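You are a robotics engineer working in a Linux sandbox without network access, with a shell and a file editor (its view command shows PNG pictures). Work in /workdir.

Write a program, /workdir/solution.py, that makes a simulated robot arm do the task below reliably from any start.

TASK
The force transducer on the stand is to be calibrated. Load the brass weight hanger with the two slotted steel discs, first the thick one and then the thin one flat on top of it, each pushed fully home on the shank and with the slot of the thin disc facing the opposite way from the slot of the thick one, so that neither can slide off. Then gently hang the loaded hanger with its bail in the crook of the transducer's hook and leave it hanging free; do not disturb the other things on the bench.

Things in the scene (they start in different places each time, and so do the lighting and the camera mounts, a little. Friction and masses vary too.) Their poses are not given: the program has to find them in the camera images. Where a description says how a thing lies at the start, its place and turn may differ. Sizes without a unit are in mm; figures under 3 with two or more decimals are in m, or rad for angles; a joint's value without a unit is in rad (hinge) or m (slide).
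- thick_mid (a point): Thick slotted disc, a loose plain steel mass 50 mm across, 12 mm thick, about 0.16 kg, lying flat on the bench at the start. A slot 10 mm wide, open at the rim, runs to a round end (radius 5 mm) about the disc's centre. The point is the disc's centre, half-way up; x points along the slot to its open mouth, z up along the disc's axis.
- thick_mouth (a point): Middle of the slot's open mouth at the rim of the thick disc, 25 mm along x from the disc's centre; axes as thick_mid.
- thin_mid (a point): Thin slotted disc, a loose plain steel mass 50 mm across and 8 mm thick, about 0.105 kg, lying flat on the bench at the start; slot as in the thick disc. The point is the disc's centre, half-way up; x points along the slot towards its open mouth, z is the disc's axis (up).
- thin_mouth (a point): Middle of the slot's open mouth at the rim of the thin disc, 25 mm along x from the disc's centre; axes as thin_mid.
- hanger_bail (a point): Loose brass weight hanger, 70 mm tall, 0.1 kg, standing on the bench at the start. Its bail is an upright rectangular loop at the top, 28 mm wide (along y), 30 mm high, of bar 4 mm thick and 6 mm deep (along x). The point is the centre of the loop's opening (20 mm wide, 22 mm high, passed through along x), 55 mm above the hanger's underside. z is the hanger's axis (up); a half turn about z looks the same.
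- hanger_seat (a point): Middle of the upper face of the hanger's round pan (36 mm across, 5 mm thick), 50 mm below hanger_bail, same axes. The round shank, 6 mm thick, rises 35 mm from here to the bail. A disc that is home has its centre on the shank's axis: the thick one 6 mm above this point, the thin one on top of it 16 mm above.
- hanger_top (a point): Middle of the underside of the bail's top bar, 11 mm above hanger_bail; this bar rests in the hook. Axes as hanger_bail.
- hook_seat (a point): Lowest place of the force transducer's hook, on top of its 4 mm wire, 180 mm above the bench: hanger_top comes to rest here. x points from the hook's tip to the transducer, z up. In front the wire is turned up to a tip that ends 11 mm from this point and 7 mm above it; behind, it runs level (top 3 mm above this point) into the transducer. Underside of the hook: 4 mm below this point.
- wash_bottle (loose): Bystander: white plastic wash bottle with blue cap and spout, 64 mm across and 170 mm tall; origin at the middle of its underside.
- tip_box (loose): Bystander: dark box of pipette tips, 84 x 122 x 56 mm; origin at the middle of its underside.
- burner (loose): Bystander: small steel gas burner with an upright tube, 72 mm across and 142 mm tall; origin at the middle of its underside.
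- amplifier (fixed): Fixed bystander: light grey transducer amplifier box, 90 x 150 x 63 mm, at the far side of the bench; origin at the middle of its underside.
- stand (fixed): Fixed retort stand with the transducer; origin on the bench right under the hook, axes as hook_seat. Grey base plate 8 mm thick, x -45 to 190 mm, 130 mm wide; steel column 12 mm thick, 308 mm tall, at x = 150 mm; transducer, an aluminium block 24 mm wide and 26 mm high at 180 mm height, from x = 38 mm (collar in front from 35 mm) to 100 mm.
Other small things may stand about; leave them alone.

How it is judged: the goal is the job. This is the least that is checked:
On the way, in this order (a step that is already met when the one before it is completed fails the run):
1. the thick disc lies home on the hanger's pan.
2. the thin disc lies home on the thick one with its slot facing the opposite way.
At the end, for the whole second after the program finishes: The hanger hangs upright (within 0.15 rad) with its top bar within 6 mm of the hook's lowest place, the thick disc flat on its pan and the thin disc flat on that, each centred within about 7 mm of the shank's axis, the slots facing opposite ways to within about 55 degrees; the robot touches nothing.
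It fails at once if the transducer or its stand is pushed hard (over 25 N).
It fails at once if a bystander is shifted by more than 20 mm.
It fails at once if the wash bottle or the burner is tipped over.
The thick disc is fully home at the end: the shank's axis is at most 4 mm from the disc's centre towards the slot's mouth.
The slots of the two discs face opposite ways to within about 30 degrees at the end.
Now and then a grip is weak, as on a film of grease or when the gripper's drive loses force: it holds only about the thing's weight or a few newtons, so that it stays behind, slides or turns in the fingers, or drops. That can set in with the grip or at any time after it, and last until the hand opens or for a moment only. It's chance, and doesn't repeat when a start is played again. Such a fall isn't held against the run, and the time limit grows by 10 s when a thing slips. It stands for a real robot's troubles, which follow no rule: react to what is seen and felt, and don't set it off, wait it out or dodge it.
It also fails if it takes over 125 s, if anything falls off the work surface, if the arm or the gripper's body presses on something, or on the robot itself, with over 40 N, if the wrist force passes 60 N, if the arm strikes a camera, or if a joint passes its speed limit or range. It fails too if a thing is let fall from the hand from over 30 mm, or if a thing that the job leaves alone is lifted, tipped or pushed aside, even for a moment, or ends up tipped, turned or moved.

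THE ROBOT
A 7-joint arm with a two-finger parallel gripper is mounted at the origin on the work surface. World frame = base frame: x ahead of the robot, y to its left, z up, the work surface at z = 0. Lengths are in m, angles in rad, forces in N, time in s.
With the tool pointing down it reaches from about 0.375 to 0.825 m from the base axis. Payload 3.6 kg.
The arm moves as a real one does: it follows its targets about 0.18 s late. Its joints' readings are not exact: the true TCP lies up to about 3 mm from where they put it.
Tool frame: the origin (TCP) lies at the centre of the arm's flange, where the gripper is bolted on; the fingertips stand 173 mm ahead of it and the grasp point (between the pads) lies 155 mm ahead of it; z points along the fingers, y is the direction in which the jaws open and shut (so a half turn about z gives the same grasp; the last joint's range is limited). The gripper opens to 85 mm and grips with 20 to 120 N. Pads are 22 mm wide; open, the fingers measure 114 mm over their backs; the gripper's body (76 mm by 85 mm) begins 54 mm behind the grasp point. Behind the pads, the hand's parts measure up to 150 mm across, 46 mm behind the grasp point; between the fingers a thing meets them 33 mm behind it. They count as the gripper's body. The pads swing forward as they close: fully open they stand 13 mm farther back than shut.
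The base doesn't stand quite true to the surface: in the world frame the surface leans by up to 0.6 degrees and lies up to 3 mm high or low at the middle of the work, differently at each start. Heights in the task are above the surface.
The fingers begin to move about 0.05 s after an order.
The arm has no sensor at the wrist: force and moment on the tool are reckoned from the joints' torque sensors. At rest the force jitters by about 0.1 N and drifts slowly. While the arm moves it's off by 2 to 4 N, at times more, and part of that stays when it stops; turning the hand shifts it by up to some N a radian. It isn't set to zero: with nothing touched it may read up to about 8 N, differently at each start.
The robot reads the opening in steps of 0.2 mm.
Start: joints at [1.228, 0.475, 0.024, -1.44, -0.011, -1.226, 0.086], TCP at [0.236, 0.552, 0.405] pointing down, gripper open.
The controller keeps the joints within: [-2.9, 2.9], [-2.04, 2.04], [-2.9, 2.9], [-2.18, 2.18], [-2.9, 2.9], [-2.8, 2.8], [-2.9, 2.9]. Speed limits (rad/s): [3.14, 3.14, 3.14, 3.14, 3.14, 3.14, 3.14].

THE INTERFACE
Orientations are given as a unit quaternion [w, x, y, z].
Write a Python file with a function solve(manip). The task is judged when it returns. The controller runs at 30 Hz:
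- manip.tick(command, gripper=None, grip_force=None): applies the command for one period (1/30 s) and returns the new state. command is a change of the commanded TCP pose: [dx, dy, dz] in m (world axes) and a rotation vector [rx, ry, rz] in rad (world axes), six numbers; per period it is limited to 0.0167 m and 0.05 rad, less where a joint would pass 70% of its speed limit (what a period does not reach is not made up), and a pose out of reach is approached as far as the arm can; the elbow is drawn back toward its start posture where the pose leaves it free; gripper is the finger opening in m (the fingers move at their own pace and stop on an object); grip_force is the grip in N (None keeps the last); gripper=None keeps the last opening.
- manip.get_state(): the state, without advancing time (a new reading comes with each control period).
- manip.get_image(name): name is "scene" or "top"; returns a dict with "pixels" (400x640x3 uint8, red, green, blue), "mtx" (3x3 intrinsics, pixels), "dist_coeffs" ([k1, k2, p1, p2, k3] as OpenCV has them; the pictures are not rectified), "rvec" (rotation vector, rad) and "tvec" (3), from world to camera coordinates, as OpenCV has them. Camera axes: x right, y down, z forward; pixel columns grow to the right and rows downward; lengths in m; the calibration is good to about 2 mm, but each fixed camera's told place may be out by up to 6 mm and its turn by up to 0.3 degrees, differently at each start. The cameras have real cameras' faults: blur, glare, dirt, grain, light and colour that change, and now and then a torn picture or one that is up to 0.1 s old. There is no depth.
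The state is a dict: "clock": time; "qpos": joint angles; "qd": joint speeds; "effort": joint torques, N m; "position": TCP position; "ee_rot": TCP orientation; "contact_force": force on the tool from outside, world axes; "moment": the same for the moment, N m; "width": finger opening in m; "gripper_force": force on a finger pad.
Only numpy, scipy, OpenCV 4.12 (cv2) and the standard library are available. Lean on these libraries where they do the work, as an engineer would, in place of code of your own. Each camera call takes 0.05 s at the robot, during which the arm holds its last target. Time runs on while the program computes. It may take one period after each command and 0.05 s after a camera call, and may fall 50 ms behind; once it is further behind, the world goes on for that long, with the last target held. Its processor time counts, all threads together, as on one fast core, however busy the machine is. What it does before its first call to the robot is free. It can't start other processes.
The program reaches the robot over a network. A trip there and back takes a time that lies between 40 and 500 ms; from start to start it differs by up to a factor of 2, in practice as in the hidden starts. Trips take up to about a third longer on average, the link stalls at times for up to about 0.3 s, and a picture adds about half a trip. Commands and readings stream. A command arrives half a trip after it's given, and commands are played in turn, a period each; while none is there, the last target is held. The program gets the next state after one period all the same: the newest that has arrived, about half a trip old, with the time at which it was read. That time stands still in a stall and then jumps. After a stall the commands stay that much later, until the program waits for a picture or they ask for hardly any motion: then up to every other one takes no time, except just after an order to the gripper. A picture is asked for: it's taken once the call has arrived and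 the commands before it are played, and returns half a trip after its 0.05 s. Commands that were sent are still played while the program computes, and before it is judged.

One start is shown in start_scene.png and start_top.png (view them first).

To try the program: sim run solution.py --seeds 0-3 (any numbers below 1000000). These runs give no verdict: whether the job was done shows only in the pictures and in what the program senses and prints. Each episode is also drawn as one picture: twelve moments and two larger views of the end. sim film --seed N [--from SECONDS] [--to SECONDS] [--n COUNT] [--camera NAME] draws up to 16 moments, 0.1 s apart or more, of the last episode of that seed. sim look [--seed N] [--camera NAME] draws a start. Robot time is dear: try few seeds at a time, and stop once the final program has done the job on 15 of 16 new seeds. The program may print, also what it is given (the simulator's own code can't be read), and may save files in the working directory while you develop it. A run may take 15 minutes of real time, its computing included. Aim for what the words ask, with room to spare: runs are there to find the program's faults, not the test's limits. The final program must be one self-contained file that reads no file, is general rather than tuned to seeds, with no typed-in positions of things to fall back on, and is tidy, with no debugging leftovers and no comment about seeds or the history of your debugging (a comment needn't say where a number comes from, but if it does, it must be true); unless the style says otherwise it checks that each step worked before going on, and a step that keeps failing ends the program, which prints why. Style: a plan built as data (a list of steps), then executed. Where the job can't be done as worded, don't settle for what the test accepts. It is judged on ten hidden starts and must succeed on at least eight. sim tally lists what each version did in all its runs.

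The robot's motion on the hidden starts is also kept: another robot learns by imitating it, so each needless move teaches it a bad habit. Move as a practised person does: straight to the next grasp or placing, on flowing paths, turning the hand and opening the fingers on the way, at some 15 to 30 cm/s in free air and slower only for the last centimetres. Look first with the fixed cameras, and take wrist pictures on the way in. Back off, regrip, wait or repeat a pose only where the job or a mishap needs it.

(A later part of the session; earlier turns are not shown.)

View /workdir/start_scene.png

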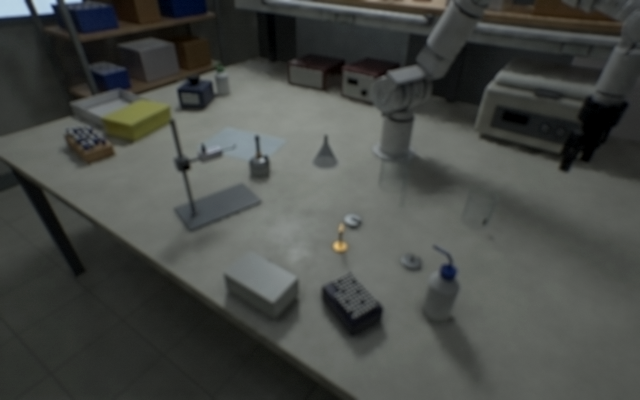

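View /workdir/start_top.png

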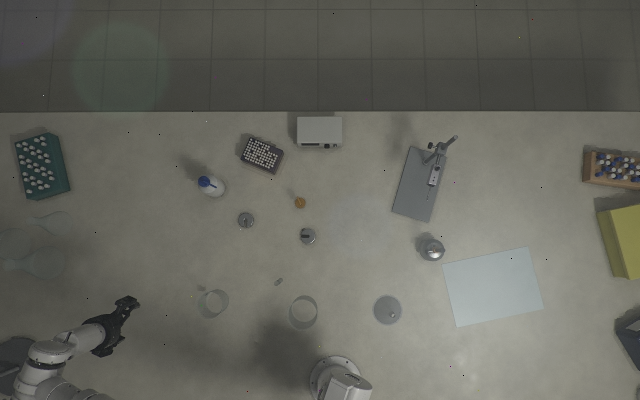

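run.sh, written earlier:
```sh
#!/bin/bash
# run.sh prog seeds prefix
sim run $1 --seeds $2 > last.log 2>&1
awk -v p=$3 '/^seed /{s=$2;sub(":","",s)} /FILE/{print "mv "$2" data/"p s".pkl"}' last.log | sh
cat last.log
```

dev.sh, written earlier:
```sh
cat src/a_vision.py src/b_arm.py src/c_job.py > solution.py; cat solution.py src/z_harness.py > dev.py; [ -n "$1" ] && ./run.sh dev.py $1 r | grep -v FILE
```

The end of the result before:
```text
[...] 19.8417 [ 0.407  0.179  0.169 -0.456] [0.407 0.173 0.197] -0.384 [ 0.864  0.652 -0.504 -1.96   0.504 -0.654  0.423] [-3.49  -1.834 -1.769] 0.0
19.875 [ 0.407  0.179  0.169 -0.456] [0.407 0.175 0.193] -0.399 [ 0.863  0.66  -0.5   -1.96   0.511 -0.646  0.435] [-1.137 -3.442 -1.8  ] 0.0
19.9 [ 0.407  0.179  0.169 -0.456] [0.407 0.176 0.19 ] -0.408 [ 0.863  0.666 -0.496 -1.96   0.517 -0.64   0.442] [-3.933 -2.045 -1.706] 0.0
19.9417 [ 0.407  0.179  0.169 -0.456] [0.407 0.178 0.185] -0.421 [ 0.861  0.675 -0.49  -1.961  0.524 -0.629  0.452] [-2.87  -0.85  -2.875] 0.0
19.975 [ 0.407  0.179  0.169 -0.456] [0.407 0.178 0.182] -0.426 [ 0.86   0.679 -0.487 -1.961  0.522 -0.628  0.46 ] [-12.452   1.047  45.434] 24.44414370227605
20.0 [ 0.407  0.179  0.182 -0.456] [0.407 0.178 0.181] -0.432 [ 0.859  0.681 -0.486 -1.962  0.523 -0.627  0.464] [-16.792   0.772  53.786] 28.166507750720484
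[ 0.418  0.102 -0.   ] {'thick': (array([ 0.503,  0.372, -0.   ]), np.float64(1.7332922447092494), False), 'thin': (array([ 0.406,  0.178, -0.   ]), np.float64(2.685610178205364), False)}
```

```bash
cd /workdir; python3 - <<'E'
s=open('src/b_arm.py').read()
a=s.index("    # Half sizes along x");b=s.index("def wrist_angles")
s=s[:a]+'''    # Half size along x, extent along y, rounding, reach below the TCP: fingers, links, palm, body.
    parts = [(0.011, half, half + 0.014, 0, tips), (0.018, 0.7 * half + 0.001, half + 0.032, 0, tips - 0.038),
             (0.016, 0, max(0.069, half + 0.032), 0, 0.101), (0, 0, 0, 0.04, 0.048)]
    if load:
        parts.append((0, 0, 0, load[0], tips + load[1]))
    gaps = []
    for x, y0, y1, r, reach in parts:
        dx, dy = np.abs(w.real) - x, np.maximum(y0 - np.abs(w.imag), np.abs(w.imag) - y1)
        beside = np.hypot(dx.clip(0), dy.clip(0)) - r - posts[:, 2]
        gaps.append(np.maximum(beside, poses[:, 2:3] - reach - posts[:, 3]))
    return np.min(gaps, (0, 2))


def route(start, goal, openings, posts, load=None, rise=0.02, drop=0.02, run_in=ORIGIN):
    """The lowest, roundest arch from start to goal that keeps clear of the posts."""
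    ends = [clearance(pose, opening, posts, load)[0] - 0.0015 for pose, opening in zip((start, goal), openings)]
    across = (goal - start) * [1, 1, 0, 1] - [*run_in, 0, 0]
    posts = np.array(posts)
    nearness = length(posts[:, None, :2] - np.linspace(start[:2], goal[:2], 12)).min(1)
    posts = posts[nearness <= max(0.13, nearness.min())]
    tried = []
    for height in min(start[2], goal[2]) + np.array([0, 0.045, 0.065, 0.085, 0.105, 0.135, 0.17, 0.21]):
        leave, arrive = max(start[2] + rise, height), max(goal[2] + drop, height)
        strokes = [stroke([0, 0, leave - start[2], 0]), stroke(across + [0, 0, arrive - leave, 0]),
                   stroke([*run_in, goal[2] - arrive, 0], 0.18)]
        for overlap in (0.6, 0.35, 0.15):
            path = blend(start, strokes, overlap)
            poses = path[::2]
            gone, left = (length((poses - end) * [1, 1, 0, 0.03]) for end in (start, goal))
            wanted = np.minimum(np.minimum(ends[0] + 0.15 * gone, ends[1] + 0.15 * left), 0.015)
            room = [clearance(poses, opening, posts, load) for opening in openings]
            spare = np.min(np.where(gone < left, *room) - wanted)
            if spare >= 0:
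                return path
            tried.append((spare - 0.01 * height, path))
    return max(tried, key=lambda t: t[0])[1]


'''+s[b:]
open('src/b_arm.py','w').write(s)
s=open('src/c_job.py').read()
s=s.replace("goal, DISC_OPENING, self.posts","goal, (arm.opening,DISC_OPENING), self.posts").replace("goal, 2 * DISC_R, self.posts","goal, (2*DISC_R,2*DISC_R), self.posts").replace("goal, BAIL_W, self.posts","goal, (BAIL_W,BAIL_W), self.posts")
open('src/c_job.py','w').write(s)
E
bash dev.sh; cat solution.py - > exp4.py <<'E'

import pickle
def solve(m):
    j=Job(m);a=j.arm;name='data/tmp_%d.pkl'%(abs(m.get_state()['contact_force'][0])*1e6);print('FILE',name)
    j.look();out=[]
    for n in('thick','thin'):
      try:
        j.pick_disc(n);d=j.discs[n];g=a.pose.copy();a.move_by([0,0,.2,0])
        R0=Rotation.from_euler('z',a.pose[3]);y=min((np.pi/2,-np.pi/2),key=lambda y:abs(y-a.pose[3]));y=0.3
        u=np.r_[0,profile(2.2,.5)];dp=np.array([.50,.15,.68])-a.pose[:3]
        Rs=[Rotation.from_euler('x',-2.25*t)*Rotation.from_euler('z',a.pose[3]+t*(y-a.pose[3])) for t in u]
        C=[np.r_[dp*(u[i+1]-u[i]),(Rs[i+1]*Rs[i].inv()).as_rotvec()] for i in range(len(u)-1)]
        for c in C+[np.zeros(6)]*25:m.tick(c)
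        im=m.get_image('top');out.append((n,j.where(d),d.yaw,g,im,m.get_state()));pickle.dump(out,open(name,'wb'))
        if n=='thin':break
        for c in C[::-1]:m.tick(-c)
        for i in range(20):a.tick()
        if length(a.state['position']-a.pose[:3])>.005:print('off');break
        a.move_by([0,0,-.192,0]);a.settle(.002);a.release(.068);a.move_by([0,0,.1,0])
      except Mishap as e:print(e);a.opening=.068;a.move_by([0,0,.1,0])
E
./run.sh exp4.py 11,26 p | grep -v FILE; cat > gt.py <<'E'
from solution import *
import pickle,glob
T=[]
for f in sorted(glob.glob('data/p*.pkl')):
  for n,xyz,yaw,g,im,s in pickle.load(open(f,'rb')):
    ph=Photo([im]);r=Rotation.from_quat(np.roll(s['ee_rot'],-1))
    a=-(yaw-g[3]);Y,X=np.mgrid[-40:40:.2,-40:40:.2]/1000
    P=placed(np.stack([X,Y,X*0],-1),ORIGIN,a,.1725)
    uv=ph.project(r.apply(P.reshape(-1,3)).reshape(P.shape)+s['position']).astype(np.float32)
    q=cv2.remap(ph.rgb,uv,None,2);q=np.clip(q/np.percentile(q,99)*255,0,255).astype(np.uint8)[...,::-1].copy();cv2.putText(q,f[6:-4]+n,(2,14),0,.5,(0,0,255));T.append(q)
T+=[T[0]*0]*(-len(T)%4);cv2.imwrite('pics/a.png',np.vstack([np.hstack(T[i:i+4]) for i in range(0,len(T),4)]))
E
python3 gt.py
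```

View /workdir/pics/a.png

```text
seed 11: ran (32.32 s, 0.52 s of it while the program computed)
  peaks (forces smoothed over 0.04 s; joint_speed as a share of its limit): {'wrist_N': 25.04, 'joint_speed': 0.48}
  printed:
    odds 29.039109721778342 bail 1.4287781565230107 [(array([ 0.3623322 ,  0.32244477, -0.00055471]), np.float64(3.075357231862541)), (array([ 6.00626965e-01,  2.16435447e-01, -4.96554509e-04]), np.float64(3.8031544968665827))] [ 5.06025511e-01  1.25235864e-01 -4.78106857e-04] [ 5.49330865e-01 -3.24105088e-01 -3.33511061e-04]
    room [0.16559642]
    touch -0.003103055406027397
    room [0.05254172]
    touch 0.000851188408554966
seed 26: ran (33.0 s, 0.57 s of it while the program computed)
  peaks (forces smoothed over 0.04 s; joint_speed as a share of its limit): {'wrist_N': 26.6, 'joint_speed': 0.29}
  printed:
    odds 11.78263113145525 bail -0.009369491891411523 [(array([ 0.5016174 ,  0.13119999, -0.00136377]), np.float64(1.2070755229767312)), (array([ 0.48749562,  0.30128202, -0.00150798]), np.float64(4.189821537713829))] [ 0.41796165  0.10707563 -0.00142172] [ 0.59310403 -0.25789889 -0.00097969]
    room [0.02049544]
    touch -0.00012129237643240397
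    room [0.10124989]
    touch -0.00031367889734700135
seed 11 drawn, picture: /workdir/pics/film_43_11.png
seed 26 drawn, picture: /workdir/pics/film_43_26.png
2 run
```

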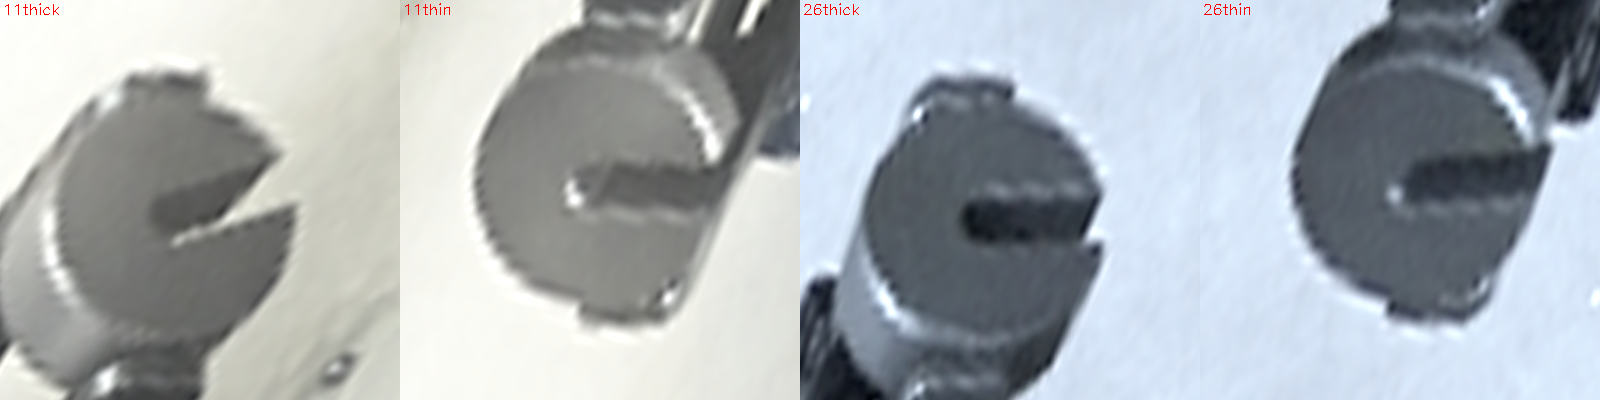

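```bash
cd /workdir; ./run.sh exp4.py 5,7,14,15,17,23,25,1,20 p | grep -v -e FILE -e odds -e drawn -e printed; cat > gt.py <<'E'
from solution import *
import pickle,glob
T=[];GT=[]
for f in sorted(glob.glob('data/p*.pkl')):
  sd=int(f[6:-4]);d=pickle.load(open(f'data/s{sd}.pkl','rb'));top=Photo(d['top'][:3]);rings=find_rings(*top.plan_view(SEARCH_AREA,.008),2)
  for n,xyz,yaw,g,im,s in pickle.load(open(f,'rb')):
    if s['width']<.045:continue
    ph=Photo([im]);r=Rotation.from_quat(np.roll(s['ee_rot'],-1));err=0
    Y,X=np.mgrid[-32:32:.25,-32:32:.25]/1000
    def view(err):
        P=placed(np.stack([X,Y,X*0],-1),ORIGIN,-(yaw+err-g[3]),.1725)
        return cv2.remap(ph.rgb,ph.project(r.apply(P.reshape(-1,3)).reshape(P.shape)+s['position']).astype(np.float32),None,2)
    def sc(e):
        q=blurred(view(e).mean(2),2);gy=np.gradient(q,axis=0);m=(X>.003)&(X<.018)&(abs(Y)<.011);return ((gy*m).sum(1)**2).sum()/((gy*m)**2).sum()**.5
    err=max(np.arange(-.45,.45,.01),key=sc);q=view(err)
    q=np.clip(q/np.percentile(q[64:-64,64:-64],99)*255,0,255).astype(np.uint8)[...,::-1].copy();cv2.putText(q,f'{sd}{n} {np.degrees(err):.0f}',(2,14),0,.5,(0,0,255))
    xy=min(rings,key=lambda r:length(r[0]-xyz[:2]))[0];GT.append((sd,n,xy,yaw+err));c=fit_disc(top,xy,.01)[0]
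    u=top.project(at(c,.01)).round();a=cv2.getRectSubPix(top.rgb.astype(np.uint8),(21,21),tuple(u))[...,::-1]*1.;a=cv2.resize(np.clip((a/np.median(a[5:-5,5:-5],(0,1))-1)*400+140,0,255).astype(np.uint8),(256,256),interpolation=cv2.INTER_NEAREST_EXACT)
    for sg in(1,-1):
        P=(top.project(placed(np.array([[0,sg*.005,.01],[.0245,sg*.005,.01]]),c,yaw+err))-u+10.5)*256/21;cv2.line(a,*P.astype(int),(0,255,0))
    T.append(np.hstack([cv2.resize(q,(216,216))[np.clip(np.arange(256),0,215)],a]))
pickle.dump(GT,open('gt.pkl','wb'))
T+=[T[0]*0]*(-len(T)%4);cv2.imwrite('pics/a.png',np.vstack([np.hstack(T[i:i+4]) for i in range(0,len(T),4)]))
E
python3 gt.py
```

View /workdir/pics/a.png

```text
seed 5: ran (31.95 s, 0.53 s of it while the program computed)
  peaks (forces smoothed over 0.04 s; joint_speed as a share of its limit): {'wrist_N': 26.12, 'joint_speed': 0.41}
    room [0.04549803]
    touch 0.0013970288443766422
    room [0.0732068]
    touch 0.000957821767725913
seed 7: ran (31.25 s, 0.53 s of it while the program computed)
  peaks (forces smoothed over 0.04 s; joint_speed as a share of its limit): {'wrist_N': 33.64, 'joint_speed': 0.3}
    room [0.04388644]
    touch 0.0034854524784341625
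    room [0.03236209]
    touch -0.000718603319621606
seed 14: ran (32.3 s, 0.51 s of it while the program computed)
  peaks (forces smoothed over 0.04 s; joint_speed as a share of its limit): {'wrist_N': 33.28, 'joint_speed': 0.43}
    room [0.11011247]
    touch 0.0001710123166101423
    room [0.10622616]
    touch -0.00014225175471515328
seed 15: ran (31.13 s, 0.56 s of it while the program computed)
  peaks (forces smoothed over 0.04 s; joint_speed as a share of its limit): {'wrist_N': 30.51, 'joint_speed': 0.31}
    room [0.10227027]
    touch 0.0001253365144120894
    room [0.05576593]
    touch 0.0004999621281701748
seed 17: ran (33.02 s, 0.48 s of it while the program computed)
  peaks (forces smoothed over 0.04 s; joint_speed as a share of its limit): {'wrist_N': 34.25, 'joint_speed': 0.42}
    room [0.05538598]
    touch 0.0037525299434487186
    room [0.02530063]
    touch 0.0003660409295659487
seed 23: ran (29.63 s, 0.46 s of it while the program computed)
  peaks (forces smoothed over 0.04 s; joint_speed as a share of its limit): {'wrist_N': 37.55, 'joint_speed': 0.36}
    room [0.03615732]
    touch 0.001857401062357911
    room [0.02774694]
    touch 0.0011227311099817373
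    it slipped out of the fingers
seed 25: ran (21.56 s, 0.48 s of it while the program computed)
  peaks (forces smoothed over 0.04 s; joint_speed as a share of its limit): {'wrist_N': 35.66, 'joint_speed': 0.37}
    room [0.17429191]
    touch 0.002318640689671393
    it slipped out of the fingers
    room [0.01170977]
    touch -0.0012205294749910792
seed 1: ran (28.78 s, 0.6 s of it while the program computed)
  peaks (forces smoothed over 0.04 s; joint_speed as a share of its limit): {'wrist_N': 28.47, 'joint_speed': 0.29}
    room [0.0652616]
    touch 0.0012844092893190616
    room [0.13783265]
    touch 0.001298405151988701
    it slipped out of the fingers
seed 20: ran (33.16 s, 0.59 s of it while the program computed)
  peaks (forces smoothed over 0.04 s; joint_speed as a share of its limit): {'wrist_N': 37.34, 'joint_speed': 0.29}
    room [0.03359569]
    touch 0.002271250107649797
    room [0.08894087]
    touch -0.001001751625039073
9 run
```

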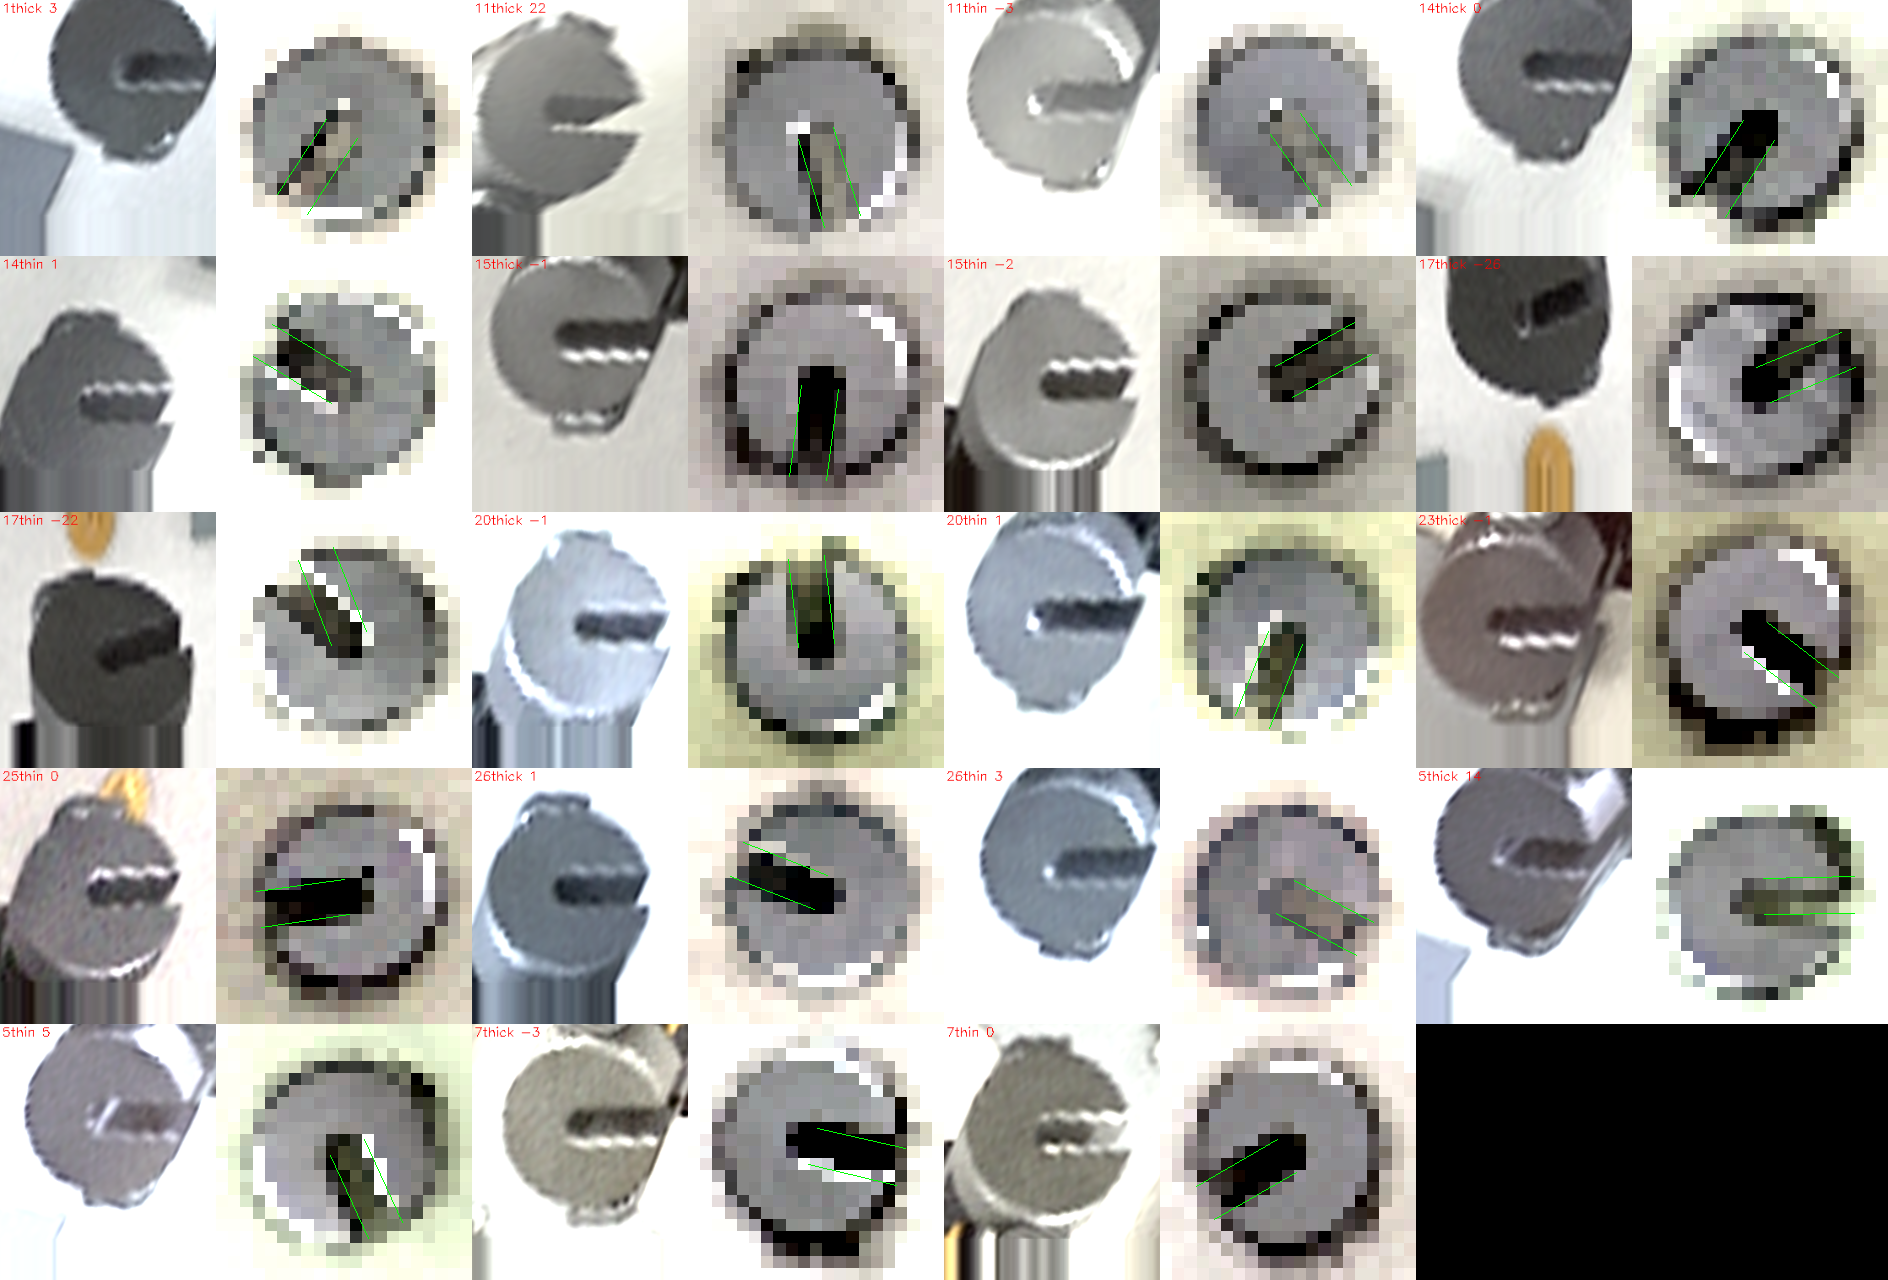

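```bash
cd /workdir; cat > t4.py <<'E'
from solution import *
import pickle
np.set_printoptions(precision=1,suppress=True,linewidth=220)
GT=[g for g in pickle.load(open('gt.pkl','rb')) if g[0]!=17]
D=[]
for s in range(28):
    top=Photo(pickle.load(open(f'data/s{s}.pkl','rb'))['top'][:3])
    for xy,_ in find_rings(*top.plan_view(SEARCH_AREA,.008),2):
        g=[g[3] for g in GT if g[0]==s and length(g[2]-xy)<.01]
        D.append((s,top,xy,*fit_disc(top,xy,.01),g[0] if g else np.nan))
def face_fit(top,c,slot,mode,grow=.001,soft=.001,free=False,k=3):
    rgb,uv=top.window(at(c,.01),10);xy=top.on_plane(uv,.01);data=np.log(rgb+10);one,u,v=ramps(uv);L=[one,u,v,u*u,u*v,v*v]
    p=np.r_[c,slot]
    for it in range(2):
        rim,cut=disc_outline(xy,p,p[2])[:2];face=(rim<-.0035)&(cut<-.003);w=face
        for _ in range(3):
            r=data-np.tensordot(L,regress(L,data,w)[1],(0,0));e=length(r);w=face/(1+(e/(3*np.median(e[face])))**2)
        C=np.cov(r[face].T,aweights=w[face]**2)+np.eye(3)*.003**2
        m2=np.einsum('...i,ij,...j',r,np.linalg.inv(C),r)
        zone=inside(rim+.0035,.001)
        if mode=='sat':
            f=np.maximum(m2-3,0);f=f/(f+k*k*3)
            def cost(p):
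                a,b=disc_outline(xy,p,p[2])[:2]
                if free:return np.sum((rim<.0005)*(1-inside(b+grow,soft)*inside(a+grow+.0005,soft)-f)**2)
                return np.sum(zone*(1-inside(b+grow,soft)-f)**2)
        else:
            S=np.mean(m2[(cut>-.001)&(rim<-.003)])/3
            def cost(p):
                a,b=disc_outline(xy,p,p[2])[:2]
                al=1-inside(b+grow,soft)*(inside(a+grow+.0005,soft) if free else 1);var=1+S*al**2
                return np.sum(((rim<.0005) if free else zone)*(1.5*np.log(var)+(k+3)/2*np.log(1+m2/var/k)))
        A=p[2]+np.arange(-.45,.45,.015);p[2]=min(A,key=lambda a:cost(np.r_[p[:2],a]))
        if free:
            sc=np.array([.001,.001,.05]);p=p+sc*optimize.minimize(lambda x:cost(p+x*sc),np.zeros(3),method='BFGS',options=dict(maxiter=8)).x
    return p[2]
g=np.array([d[5] for d in D]);old=np.array([d[4] for d in D]);ok=~np.isnan(g)
print([d[0] for d in D if d[5]==d[5]]);print(np.degrees(wrap(old-g))[ok])
for mode,gs in(('sat',(.001,.0018)),('lik',(0,.0008))):
 for free in(False,True):
  for grow in gs:
   for k in(2,4):
    a=np.array([face_fit(d[1],d[3],d[4],mode,grow,.0012,free,k) for d in D]);e=np.degrees(wrap(a-g))[ok];dd=np.degrees(wrap(a-old))
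    print(mode,free,grow,k,'rms %.1f med|d| %.1f'%(np.sqrt((e**2).mean()),np.median(abs(dd))),e.round(),[(d[0],round(x)) for d,x in zip(D,dd) if abs(x)>6])
E
OMP_NUM_THREADS=1 python3 t4.py
```

```text
[1, 5, 5, 7, 7, 11, 11, 14, 14, 15, 15, 20, 20, 23, 25, 26, 26]
[ -2.8 -13.7  -4.6   0.2   3.5   1.2 -21.5  -0.6  -0.1   1.6   0.4   1.2  -0.4   0.9   0.2  -0.6  -3.3]
sat False 0.001 2 rms 5.9 med|d| 1.7 [ -1. -18.  -6.  -5.   4.  -1.  -3.   1.  -4.   3.   8.   0.  -0.   8.   1.   0.  -3.] [(0, 9), (8, 6), (11, 18), (15, 8), (19, -6), (23, 7), (27, 8)]
sat False 0.001 4 rms 5.8 med|d| 2.6 [ -1. -17.  -7.  -4.   5.  -0.  -4.   1.  -4.   3.   6.   0.   1.   8.   3.   1.  -4.] [(0, 8), (9, -6), (11, 17), (15, 6), (23, 7), (27, 8)]
sat False 0.0018 2 rms 5.5 med|d| 2.1 [  2. -18.  -6.  -4.   5.   0.  -3.   0.  -4.   2.   5.  -2.   0.   5.   3.   0.  -2.] [(11, 18), (19, -8)]
sat False 0.0018 4 rms 5.4 med|d| 2.1 [  1. -18.  -6.  -4.   4.   0.  -4.   1.  -4.   2.   5.  -1.  -0.   3.   3.   0.  -3.] [(11, 17), (19, -7)]
sat True 0.001 2 rms 3.8 med|d| 1.8 [ -1. -12.  -3.   1.   1.  -1.  -2.  -3.  -2.   5.   6.   0.  -1.   3.   2.  -0.  -3.] [(11, 20), (24, -8)]
sat True 0.001 4 rms 4.1 med|d| 2.0 [ -1. -11.  -6.   1.   2.  -1.  -2.  -5.  -2.   4.   4.   1.  -0.   2.   3.   2.  -5.] [(6, -6), (11, 20), (24, -7)]
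sat True 0.0018 2 rms 2.9 med|d| 1.8 [ 1. -9. -2. -0.  2. -3. -1.  2. -2.  3.  4. -1.  1. -1.  3. -2. -1.] [(6, -7), (10, 7), (11, 21)]
sat True 0.0018 4 rms 2.9 med|d| 1.4 [ 1. -9. -3. -0.  1. -2. -1.  1. -1.  3.  4. -0.  1.  0.  3. -2. -2.] [(6, -8), (10, 7), (11, 21)]
lik False 0 2 rms 6.8 med|d| 3.9 [ -4. -16.  -9.  -4.   7.  -6.  -5.  -7.  -5.   6.   7.   0.   6.   8.   0.   5.  -4.] [(0, 9), (3, -6), (9, -7), (11, -7), (11, 16), (14, -6), (15, 7), (17, 7), (20, 6), (23, 7), (26, 6), (27, 7)]
lik False 0 4 rms 6.7 med|d| 3.4 [ -3. -16.  -9.  -4.   6.  -6.  -5.  -7.  -5.   5.   7.   0.   6.   8.   1.   5.  -4.] [(0, 9), (9, -7), (11, -7), (11, 16), (14, -6), (15, 7), (20, 6), (23, 7), (26, 6), (27, 7)]
lik False 0.0008 2 rms 5.4 med|d| 2.6 [ -1. -17.  -6.  -4.   4.  -2.  -4.  -1.  -4.   3.   5.  -1.   3.   4.   3.   2.  -3.] [(0, 8), (11, 17), (19, -6)]
lik False 0.0008 4 rms 5.3 med|d| 2.6 [ -0. -17.  -6.  -4.   4.  -1.  -4.   0.  -4.   3.   5.  -1.   2.   3.   3.   1.  -3.] [(0, 7), (11, 17), (19, -6)]
lik True 0 2 rms 5.1 med|d| 2.9 [  1.  -3. -10.   1.   3.  -3.   1. -11.  -2.   7.   2.   1.   8.   1.   7.   4.  -0.] [(2, 11), (3, -8), (4, 8), (5, 11), (6, -9), (11, 22), (14, -10), (17, 7), (20, 9), (25, 7)]
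lik True 0 4 rms 5.4 med|d| 2.5 [ -0.  -9. -10.   0.   3.  -3.   1. -11.  -3.   6.   3.   1.   8.   1.   6.   4.   2.] [(0, 13), (4, 7), (6, -8), (10, 7), (11, 23), (14, -10), (20, 9), (25, 6)]
lik True 0.0008 2 rms 3.2 med|d| 1.6 [  0. -10.  -5.  -0.   2.  -1.  -1.  -1.  -2.   3.   3.  -0.   1.  -1.   3.   0.  -4.] [(6, -7), (10, 7), (11, 20)]
lik True 0.0008 4 rms 3.3 med|d| 1.5 [  1. -10.  -4.  -1.   2.  -1.  -1.  -0.  -2.   3.   4.  -0.   1.  -1.   3.  -0.  -4.] [(6, -7), (10, 7), (11, 20)]
```

```bash
cd /workdir; python3 - <<'E'
s=open('src/a_vision.py').read()
s=s.replace('''    p = fit_layers(draw, np.log(rgb + 10), [*xy, slot], [0.001, 0.001, 0.05])[0]
    return p[:2], p[2]
''','''    data = np.log(rgb + 10)
    shaded = fit_layers(draw, data, [*xy, slot], [0.001, 0.001, 0.05])
    plain = fit_face(data, uv, upper, shaded)
    # A half-shaded slot can mislead the first fit; it only counts where the two agree.
    p = (shaded + plain) / 2 if abs(shaded[2] - plain[2]) < 0.08 else plain
    return p[:2], p[2]


def fit_face(data, uv, xy, p):
    """Refine a disc's (x, y, slot) from where the even colour of its upper face ends."""
    one, u, v = ramps(uv)
    smooth, scale = [one, u, v, u * u, u * v, v * v], np.array([0.001, 0.001, 0.05])

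    def misfit(p):
        to_rim, to_cut = disc_outline(xy, p, p[2])[:2]
        return (inside(to_cut + 0.0018, 0.0012) * inside(to_rim + 0.0023, 0.0012) - even)[rim < 0.0005]

    for _ in range(2):
        rim, cut = disc_outline(xy, p, p[2])[:2]
        weight = face = (rim < -0.0035) & (cut < -0.003)
        for _ in range(3):
            rest = data - np.tensordot(smooth, regress(smooth, data, weight)[1], (0, 0))
            weight = face / (1 + (length(rest) / (3 * np.median(length(rest)[face]) + 1e-4)) ** 2)
        noise = np.cov(rest[face].T, aweights=weight[face] ** 2) + np.eye(3) * 0.003 ** 2
        even = 48 / (45 + np.maximum(np.einsum("...i,ij,...j", rest, np.linalg.inv(noise), rest), 3))
        p = min((p + [0, 0, turn] for turn in np.arange(-0.45, 0.46, 0.05)), key=lambda p: length(misfit(p)))
        p = optimize.least_squares(misfit, p, x_scale=scale, max_nfev=10).x
    return p
''')
s=s.replace("    return start + x * scale, weight","    return start + x * scale")
s=s.replace("grid[peak(score)], 0.001)[0]","grid[peak(score)], 0.001)").replace("shifted(weight, guess))[0][:2]","shifted(weight, guess))[:2]").replace("shifted(area, offset), 1)[0][2]","shifted(area, offset), 1)[2]")
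s=s.replace("""    p, weight = fit_layers(lambda p: draw(np.mean(bank, 0), [*p, 1.7]), data, guess, 1, area, 1)
    p = [*p, 1.7]
""","""    any_yaw = np.mean(bank, 0)
    p = [*fit_layers(lambda p: draw(any_yaw, [*p, 1.7]), data, guess, 1, area, 1), 1.7]
""").replace("p, weight = fit_layers","p = fit_layers")
s=s.replace('''def find_stand(''','''def fit_bail(top, xy, floor):
    """Place and yaw of a hanger near xy whose pan is covered by a disc, and how well that fits (0 to 1)."""
    rgb, uv = top.window(at(xy, floor + BAIL_MID), 14)
    colour, flat = balanced(rgb), ramps(uv)
    brass = colour[..., 0] - colour[..., 2]
    start = top.on_plane(uv[peak(blurred(brass, 2.5))], floor + BAIL_MID)

    def draw(p):
        bail = hanger_solids(at(p, floor), p[2])[2:]
        return flat + [blurred(top.silhouette(uv, bars), 0.7) for bars in (bail, bail[1:2])]

    def cost(layers):
        return np.sum(regress(layers, brass, 1)[0] ** 2)

    yaw = min(np.arange(12) * np.pi / 12, key=lambda yaw: cost(draw([*start, yaw])))
    p = fit_layers(draw, brass, [*start, yaw], [0.015, 0.015, 1.5], rounds=1)
    return p[:2], p[2], 1 - cost(draw(p)) / cost(flat)


def find_stand(''')
s=s.replace('''# ---------------------------------------------------------------- putting''','''def hand_masks(scene, uv, state, offset):
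    dark, pads = hand_solids(state)
    body = scene.silhouette(uv - offset, dark)
    return body, scene.silhouette(uv - offset, pads) * (1 - body)


def disc_masks(scene, uv, centre, thickness):
    """Upper face and wall of a plain disc, given the middle of its underside."""
    solid = cylinder(centre, DISC_R, centre[2], centre[2] + thickness)
    face = scene.silhouette(uv, [solid[len(RING):]])
    return face, scene.silhouette(uv, [solid]) - face


def spot_shank(scene, state, offset, blur, underside, thickness, floor, yaw, way):
    """Where the hanger stands, ahead of and to the left of the centre of the disc in the hand."""
    base = at(underside, floor)
    rgb, uv = scene.window(np.vstack([cylinder(base + at(d * unit(way), 0), 0.02, floor, floor + HANGER_H)
                                      for d in (0, 0.03)]), 6)
    body, pads = hand_masks(scene, uv, state, offset)
    face, wall = disc_masks(scene, uv - offset, underside, thickness)
    flat, hand = ramps(uv), blurred(body, blur)
    fixed = flat + [flat[2] ** 2, hand, hand * (1 - hand)] + [blurred(m * (1 - body), blur) for m in (pads, face, wall)]
    pan, shank, *bail = hanger_solids(base, yaw)
    upper = scene.silhouette(uv - offset, [bar[1::2] for bar in bail[:2]])
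    parts = [scene.silhouette(uv - offset, [pan]), scene.silhouette(uv - offset, [shank]),
             scene.silhouette(uv - offset, bail) - upper, upper]
    open_to = [(1 - body) * (1 - face - wall)] + 3 * [1 - body]
    light = linear_light(rgb / np.percentile(rgb, 70, (0, 1)) * 100)
    # Shadows and shine upset brightness far more than they upset the brass's colour.
    data = np.dstack([light.mean(2), 5 * (light[..., 0] - light[..., 2])])
    middle = base + [0, 0, BAIL_MID]
    axes = np.array([scene.project(middle + at(0.01 * unit(a), 0)) - scene.project(middle)
                     for a in (way, way + np.pi / 2)]) / 0.01
    sweep = np.vstack([cylinder(base + at(d * unit(way), 0), 0.02, floor + 0.03, floor + HANGER_H) for d in (0, 0.03)])
    area = blurred(scene.silhouette(uv - offset, [sweep]), 1) * (1 - hand)

    def draw(p):
        return fixed + [blurred(shifted(part, p @ axes) * free, blur) for part, free in zip(parts, open_to)]

    places = block(np.arange(-0.004, 0.037, 0.005), np.arange(-0.012, 0.013, 0.004), (0,))[:, :2]
    start = min(places, key=lambda p: np.sum(regress(draw(p), data, area)[0] ** 2))
    return fit_layers(draw, data, start, 0.003, area)


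def spot_load(scene, empty, state, offset, blur, base, yaw, hidden):
    """How far below `base` the loaded hanger hangs, and how clearly it is there (0 to 1).

    `empty` is the scene camera's picture from before anything was in that place.
    """
    reach = cylinder(base, DISC_R + 0.008, base[2] - 0.02, base[2] + 0.04)
    rgb, uv = scene.window(reach, 6)
    data, behind = linear_light(rgb), linear_light(empty.rgb[uv[..., 1], uv[..., 0]].mean(2))
    body, pads = hand_masks(scene, uv, state, offset)
    flat, hand = ramps(uv), blurred(body, blur)
    side = flat[1] - np.average(flat[1], weights=scene.silhouette(uv - offset, [reach]))
    face, wall = disc_masks(scene, uv - offset, base + [0, 0, PAN_H], THICK + THIN)
    brass = scene.silhouette(uv - offset, hanger_solids(base, yaw)[2:])
    parts = [brass, face * (1 - brass), wall]
    area = blurred(scene.silhouette(uv - offset, [reach]) * (1 - scene.silhouette(uv - offset, hidden)), 1)

    def cost(masks):
        cover = blurred(sum(masks) + body + pads, blur)
        layers = [behind * (1 - cover) * f for f in flat] + [1 - cover, hand, hand * (1 - hand), blurred(pads, blur)]
        layers += [blurred(m, blur) for m in masks + [m * side for m in masks[1:]]]
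        return np.sum(regress(layers, data, area)[0] ** 2)

    drops = np.arange(-0.005, 0.026, 0.001)
    costs = [cost([shifted(part, scene.project(base - [0, 0, drop]) - scene.project(base)) * (1 - body - pads)
                   for part in parts]) for drop in drops]
    return drops[np.argmin(costs)], 1 - min(costs) / cost([])


# ---------------------------------------------------------------- putting''')
open('src/a_vision.py','w').write(s)
E
bash dev.sh; cat > t5.py <<'E'
from solution import *
import pickle,sys,time
np.set_printoptions(precision=1,suppress=True,linewidth=220)
for s in sys.argv[1:]:
    log,pics=pickle.load(open(f'data/r{s}.pkl','rb'));empty=Photo([p[2] for p in pics[3:5]]);top0=Photo([p[2] for p in pics[:3]]);print('seed',s)
    for n,c,im,st,I in pics[5:]:
        ph=Photo([im]);tips=st['position']-[0,0,finger_length(st['width'])]
        if n=='slide_home':
            off=fit_hand(ph,st,I['blur'],[cylinder(tips,.03,tips[2]-.03,tips[2]+.012),cylinder(I['hanger'],.016,0,.07)]);t=time.time()
            print('  shank',1000*spot_shank(ph,st,off,I['blur'],tips-[0,0,.002],THIN if I['discs']['thick'][2] else THICK,I['hanger'][2],I['yaw'],I['way']),'prior',1000*np.array([(I['hanger']-tips)[:2]@unit(I['way']+a) for a in(0,np.pi/2)]),'way %.1f'%wrap(I['way']),round(time.time()-t,2))
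        hid=[placed(block((.033,.17),(-.016,.016),(-.016,.016)),I['stand'],I['syaw'],I['stand'][2]),placed(block((.07,.1),(-.013,.013),(0,.04)),I['stand'],I['syaw'],I['stand'][2]),placed(block((.14,.16),(-.01,.01),(0,.13)),I['stand'],I['syaw'],I['stand'][2])]
        if n=='offer_hanger':
            sv=Survey({'scene':ph});sv.x=I['x'];P=st['position']-[0,0,.1];pred=sv.pixel('scene',P)-ph.project(P)
            off=fit_hand(ph,st,I['blur'],hid+[cylinder(tips,.03,tips[2]-.05,tips[2]-.01)]);print('  hand',off-pred)
            for dz in(0,.008):print('  load',spot_load(ph,empty,st,pred,I['blur'],tips-[0,0,BAIL_GRIP-dz],I['syaw'],hid))
        if n in('let_go','check_hanging'):
            b=I['stand']-[0,0,BAIL_TOP];print('  hung',spot_load(ph,empty,st,pred,I['blur'],b,I['syaw'],hid),'empty',spot_load(Photo([pics[5][2]]),empty,st,pred,I['blur'],b,I['syaw'],hid))
        if n=='' and c=='top':
            xy,yaw=find_stand(top0,*top0.plan_view(SEARCH_AREA,.008));b,by,q=fit_bail(ph,xy,.114)
            F=[l[3]['contact_force'] for l in log if l[0]=='thread_bail'];G=[l[3]['contact_force'] for l in log if l[0]=='let_go']
            if G:print('  final',1000*placed(at(b-xy,0),ORIGIN,-yaw)[:2],np.degrees(wrap(by-yaw,np.pi)).round(),q.round(2),'dF',placed(G[8]-np.median(F[-25:-8],0),ORIGIN,-yaw))
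E
OMP_NUM_THREADS=1 python3 t5.py 1 5 6 7 8 9 10 11
```

```text
seed 1
  shank [18.9  0.2] prior [-5. -0.] way -2.7 0.03
  shank [-17.7  -0.1] prior [-4.3 -0.2] way 0.4 0.05
  hand [ 0.1 -0.4]
  load (np.float64(0.0), np.float64(0.9634482243844095))
  load (np.float64(0.008), np.float64(0.9604528864545823))
  hung (np.float64(0.003), np.float64(0.9505685846216914)) empty (np.float64(0.021), np.float64(0.30456421027995995))
  final [ 1.5 -1.3] 2.0 0.87 dF [ 3.8 -0.4  4.6]
seed 5
  shank [36.9 -3. ] prior [-5.8 -0.1] way -2.6 0.03
  shank [-7.1 -1.2] prior [-3.9  0.3] way 0.5 0.03
  hand [ 0.2 -0.4]
  load (np.float64(0.002), np.float64(0.9763109833294813))
  load (np.float64(0.011), np.float64(0.9781840494519379))
  hung (np.float64(0.003), np.float64(0.9726907382937164)) empty (np.float64(0.005), np.float64(0.24981485572321793))
  final [-0.1 -4.1] -3.0 0.88 dF [0.9 1.2 7.3]
seed 6
  shank [-3.4  0.5] prior [-4.8  0.3] way 0.7 0.03
  shank [-8.2 -0.9] prior [-3.9 -0.2] way -2.5 0.04
  hand [-0.3 -0.2]
  load (np.float64(-0.002), np.float64(0.9550848427060633))
  load (np.float64(0.005999999999999999), np.float64(0.9650292303306511))
  hung (np.float64(0.003), np.float64(0.7753366475796004)) empty (np.float64(0.016), np.float64(-10.90780418784874))
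  final [0.5 0.2] 4.0 0.87 dF [-4.3  0.4  8.9]
seed 7
  shank [25.7  3.3] prior [-2.7 -0.1] way -2.6 0.04
  shank [ 2.  -2.4] prior [-4.5  0.5] way 0.6 0.04
  hand [-0.1 -0.3]
  load (np.float64(0.0), np.float64(0.9372384738205402))
  load (np.float64(0.007), np.float64(0.9377239877919014))
  hung (np.float64(0.003), np.float64(0.9619079124073351)) empty (np.float64(-0.005), np.float64(0.08363985187741485))
  final [-0.7 -0.5] -1.0 0.91 dF [1.6 0.3 3.2]
seed 8
  shank [ 1.2 -0.1] prior [-2.8  0.3] way 0.6 0.04
  shank [0.8 0.5] prior [-4.  -0.2] way -2.6 0.04
  hand [ 0.1 -0.9]
  load (np.float64(0.005999999999999999), np.float64(0.7030582912392362))
  load (np.float64(0.016), np.float64(0.6849852431780687))
  hung (np.float64(-0.005), np.float64(0.6231920680249423)) empty (np.float64(0.024999999999999998), np.float64(-25.164166616952453))
  final [0.5 9. ] 2.0 0.81 dF [-1.4  2.3 11.8]
seed 9
  shank [-2.7  0.5] prior [-4.3  0.1] way 0.4 0.03
seed 10
  shank [-2.   0.9] prior [-5.  -0.3] way -2.6 0.03
  shank [-7.6 -1.2] prior [-4.   0.2] way 0.5 0.03
  hand [-0.2 -0.4]
  load (np.float64(0.004000000000000001), np.float64(0.8978041517763998))
  load (np.float64(0.011), np.float64(0.9069381085602849))
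  hung (np.float64(-0.002), np.float64(0.9410350329449729)) empty (np.float64(0.009000000000000001), np.float64(-0.11420674964331745))
  final [ 2.1 -2.3] 2.0 0.89 dF [-7.3  2.  17.4]
seed 11
  shank [2.  3.6] prior [-4.8  0.1] way 0.5 0.04
  shank [10.7 -1.6] prior [-4.2 -0.3] way -2.7 0.03
```

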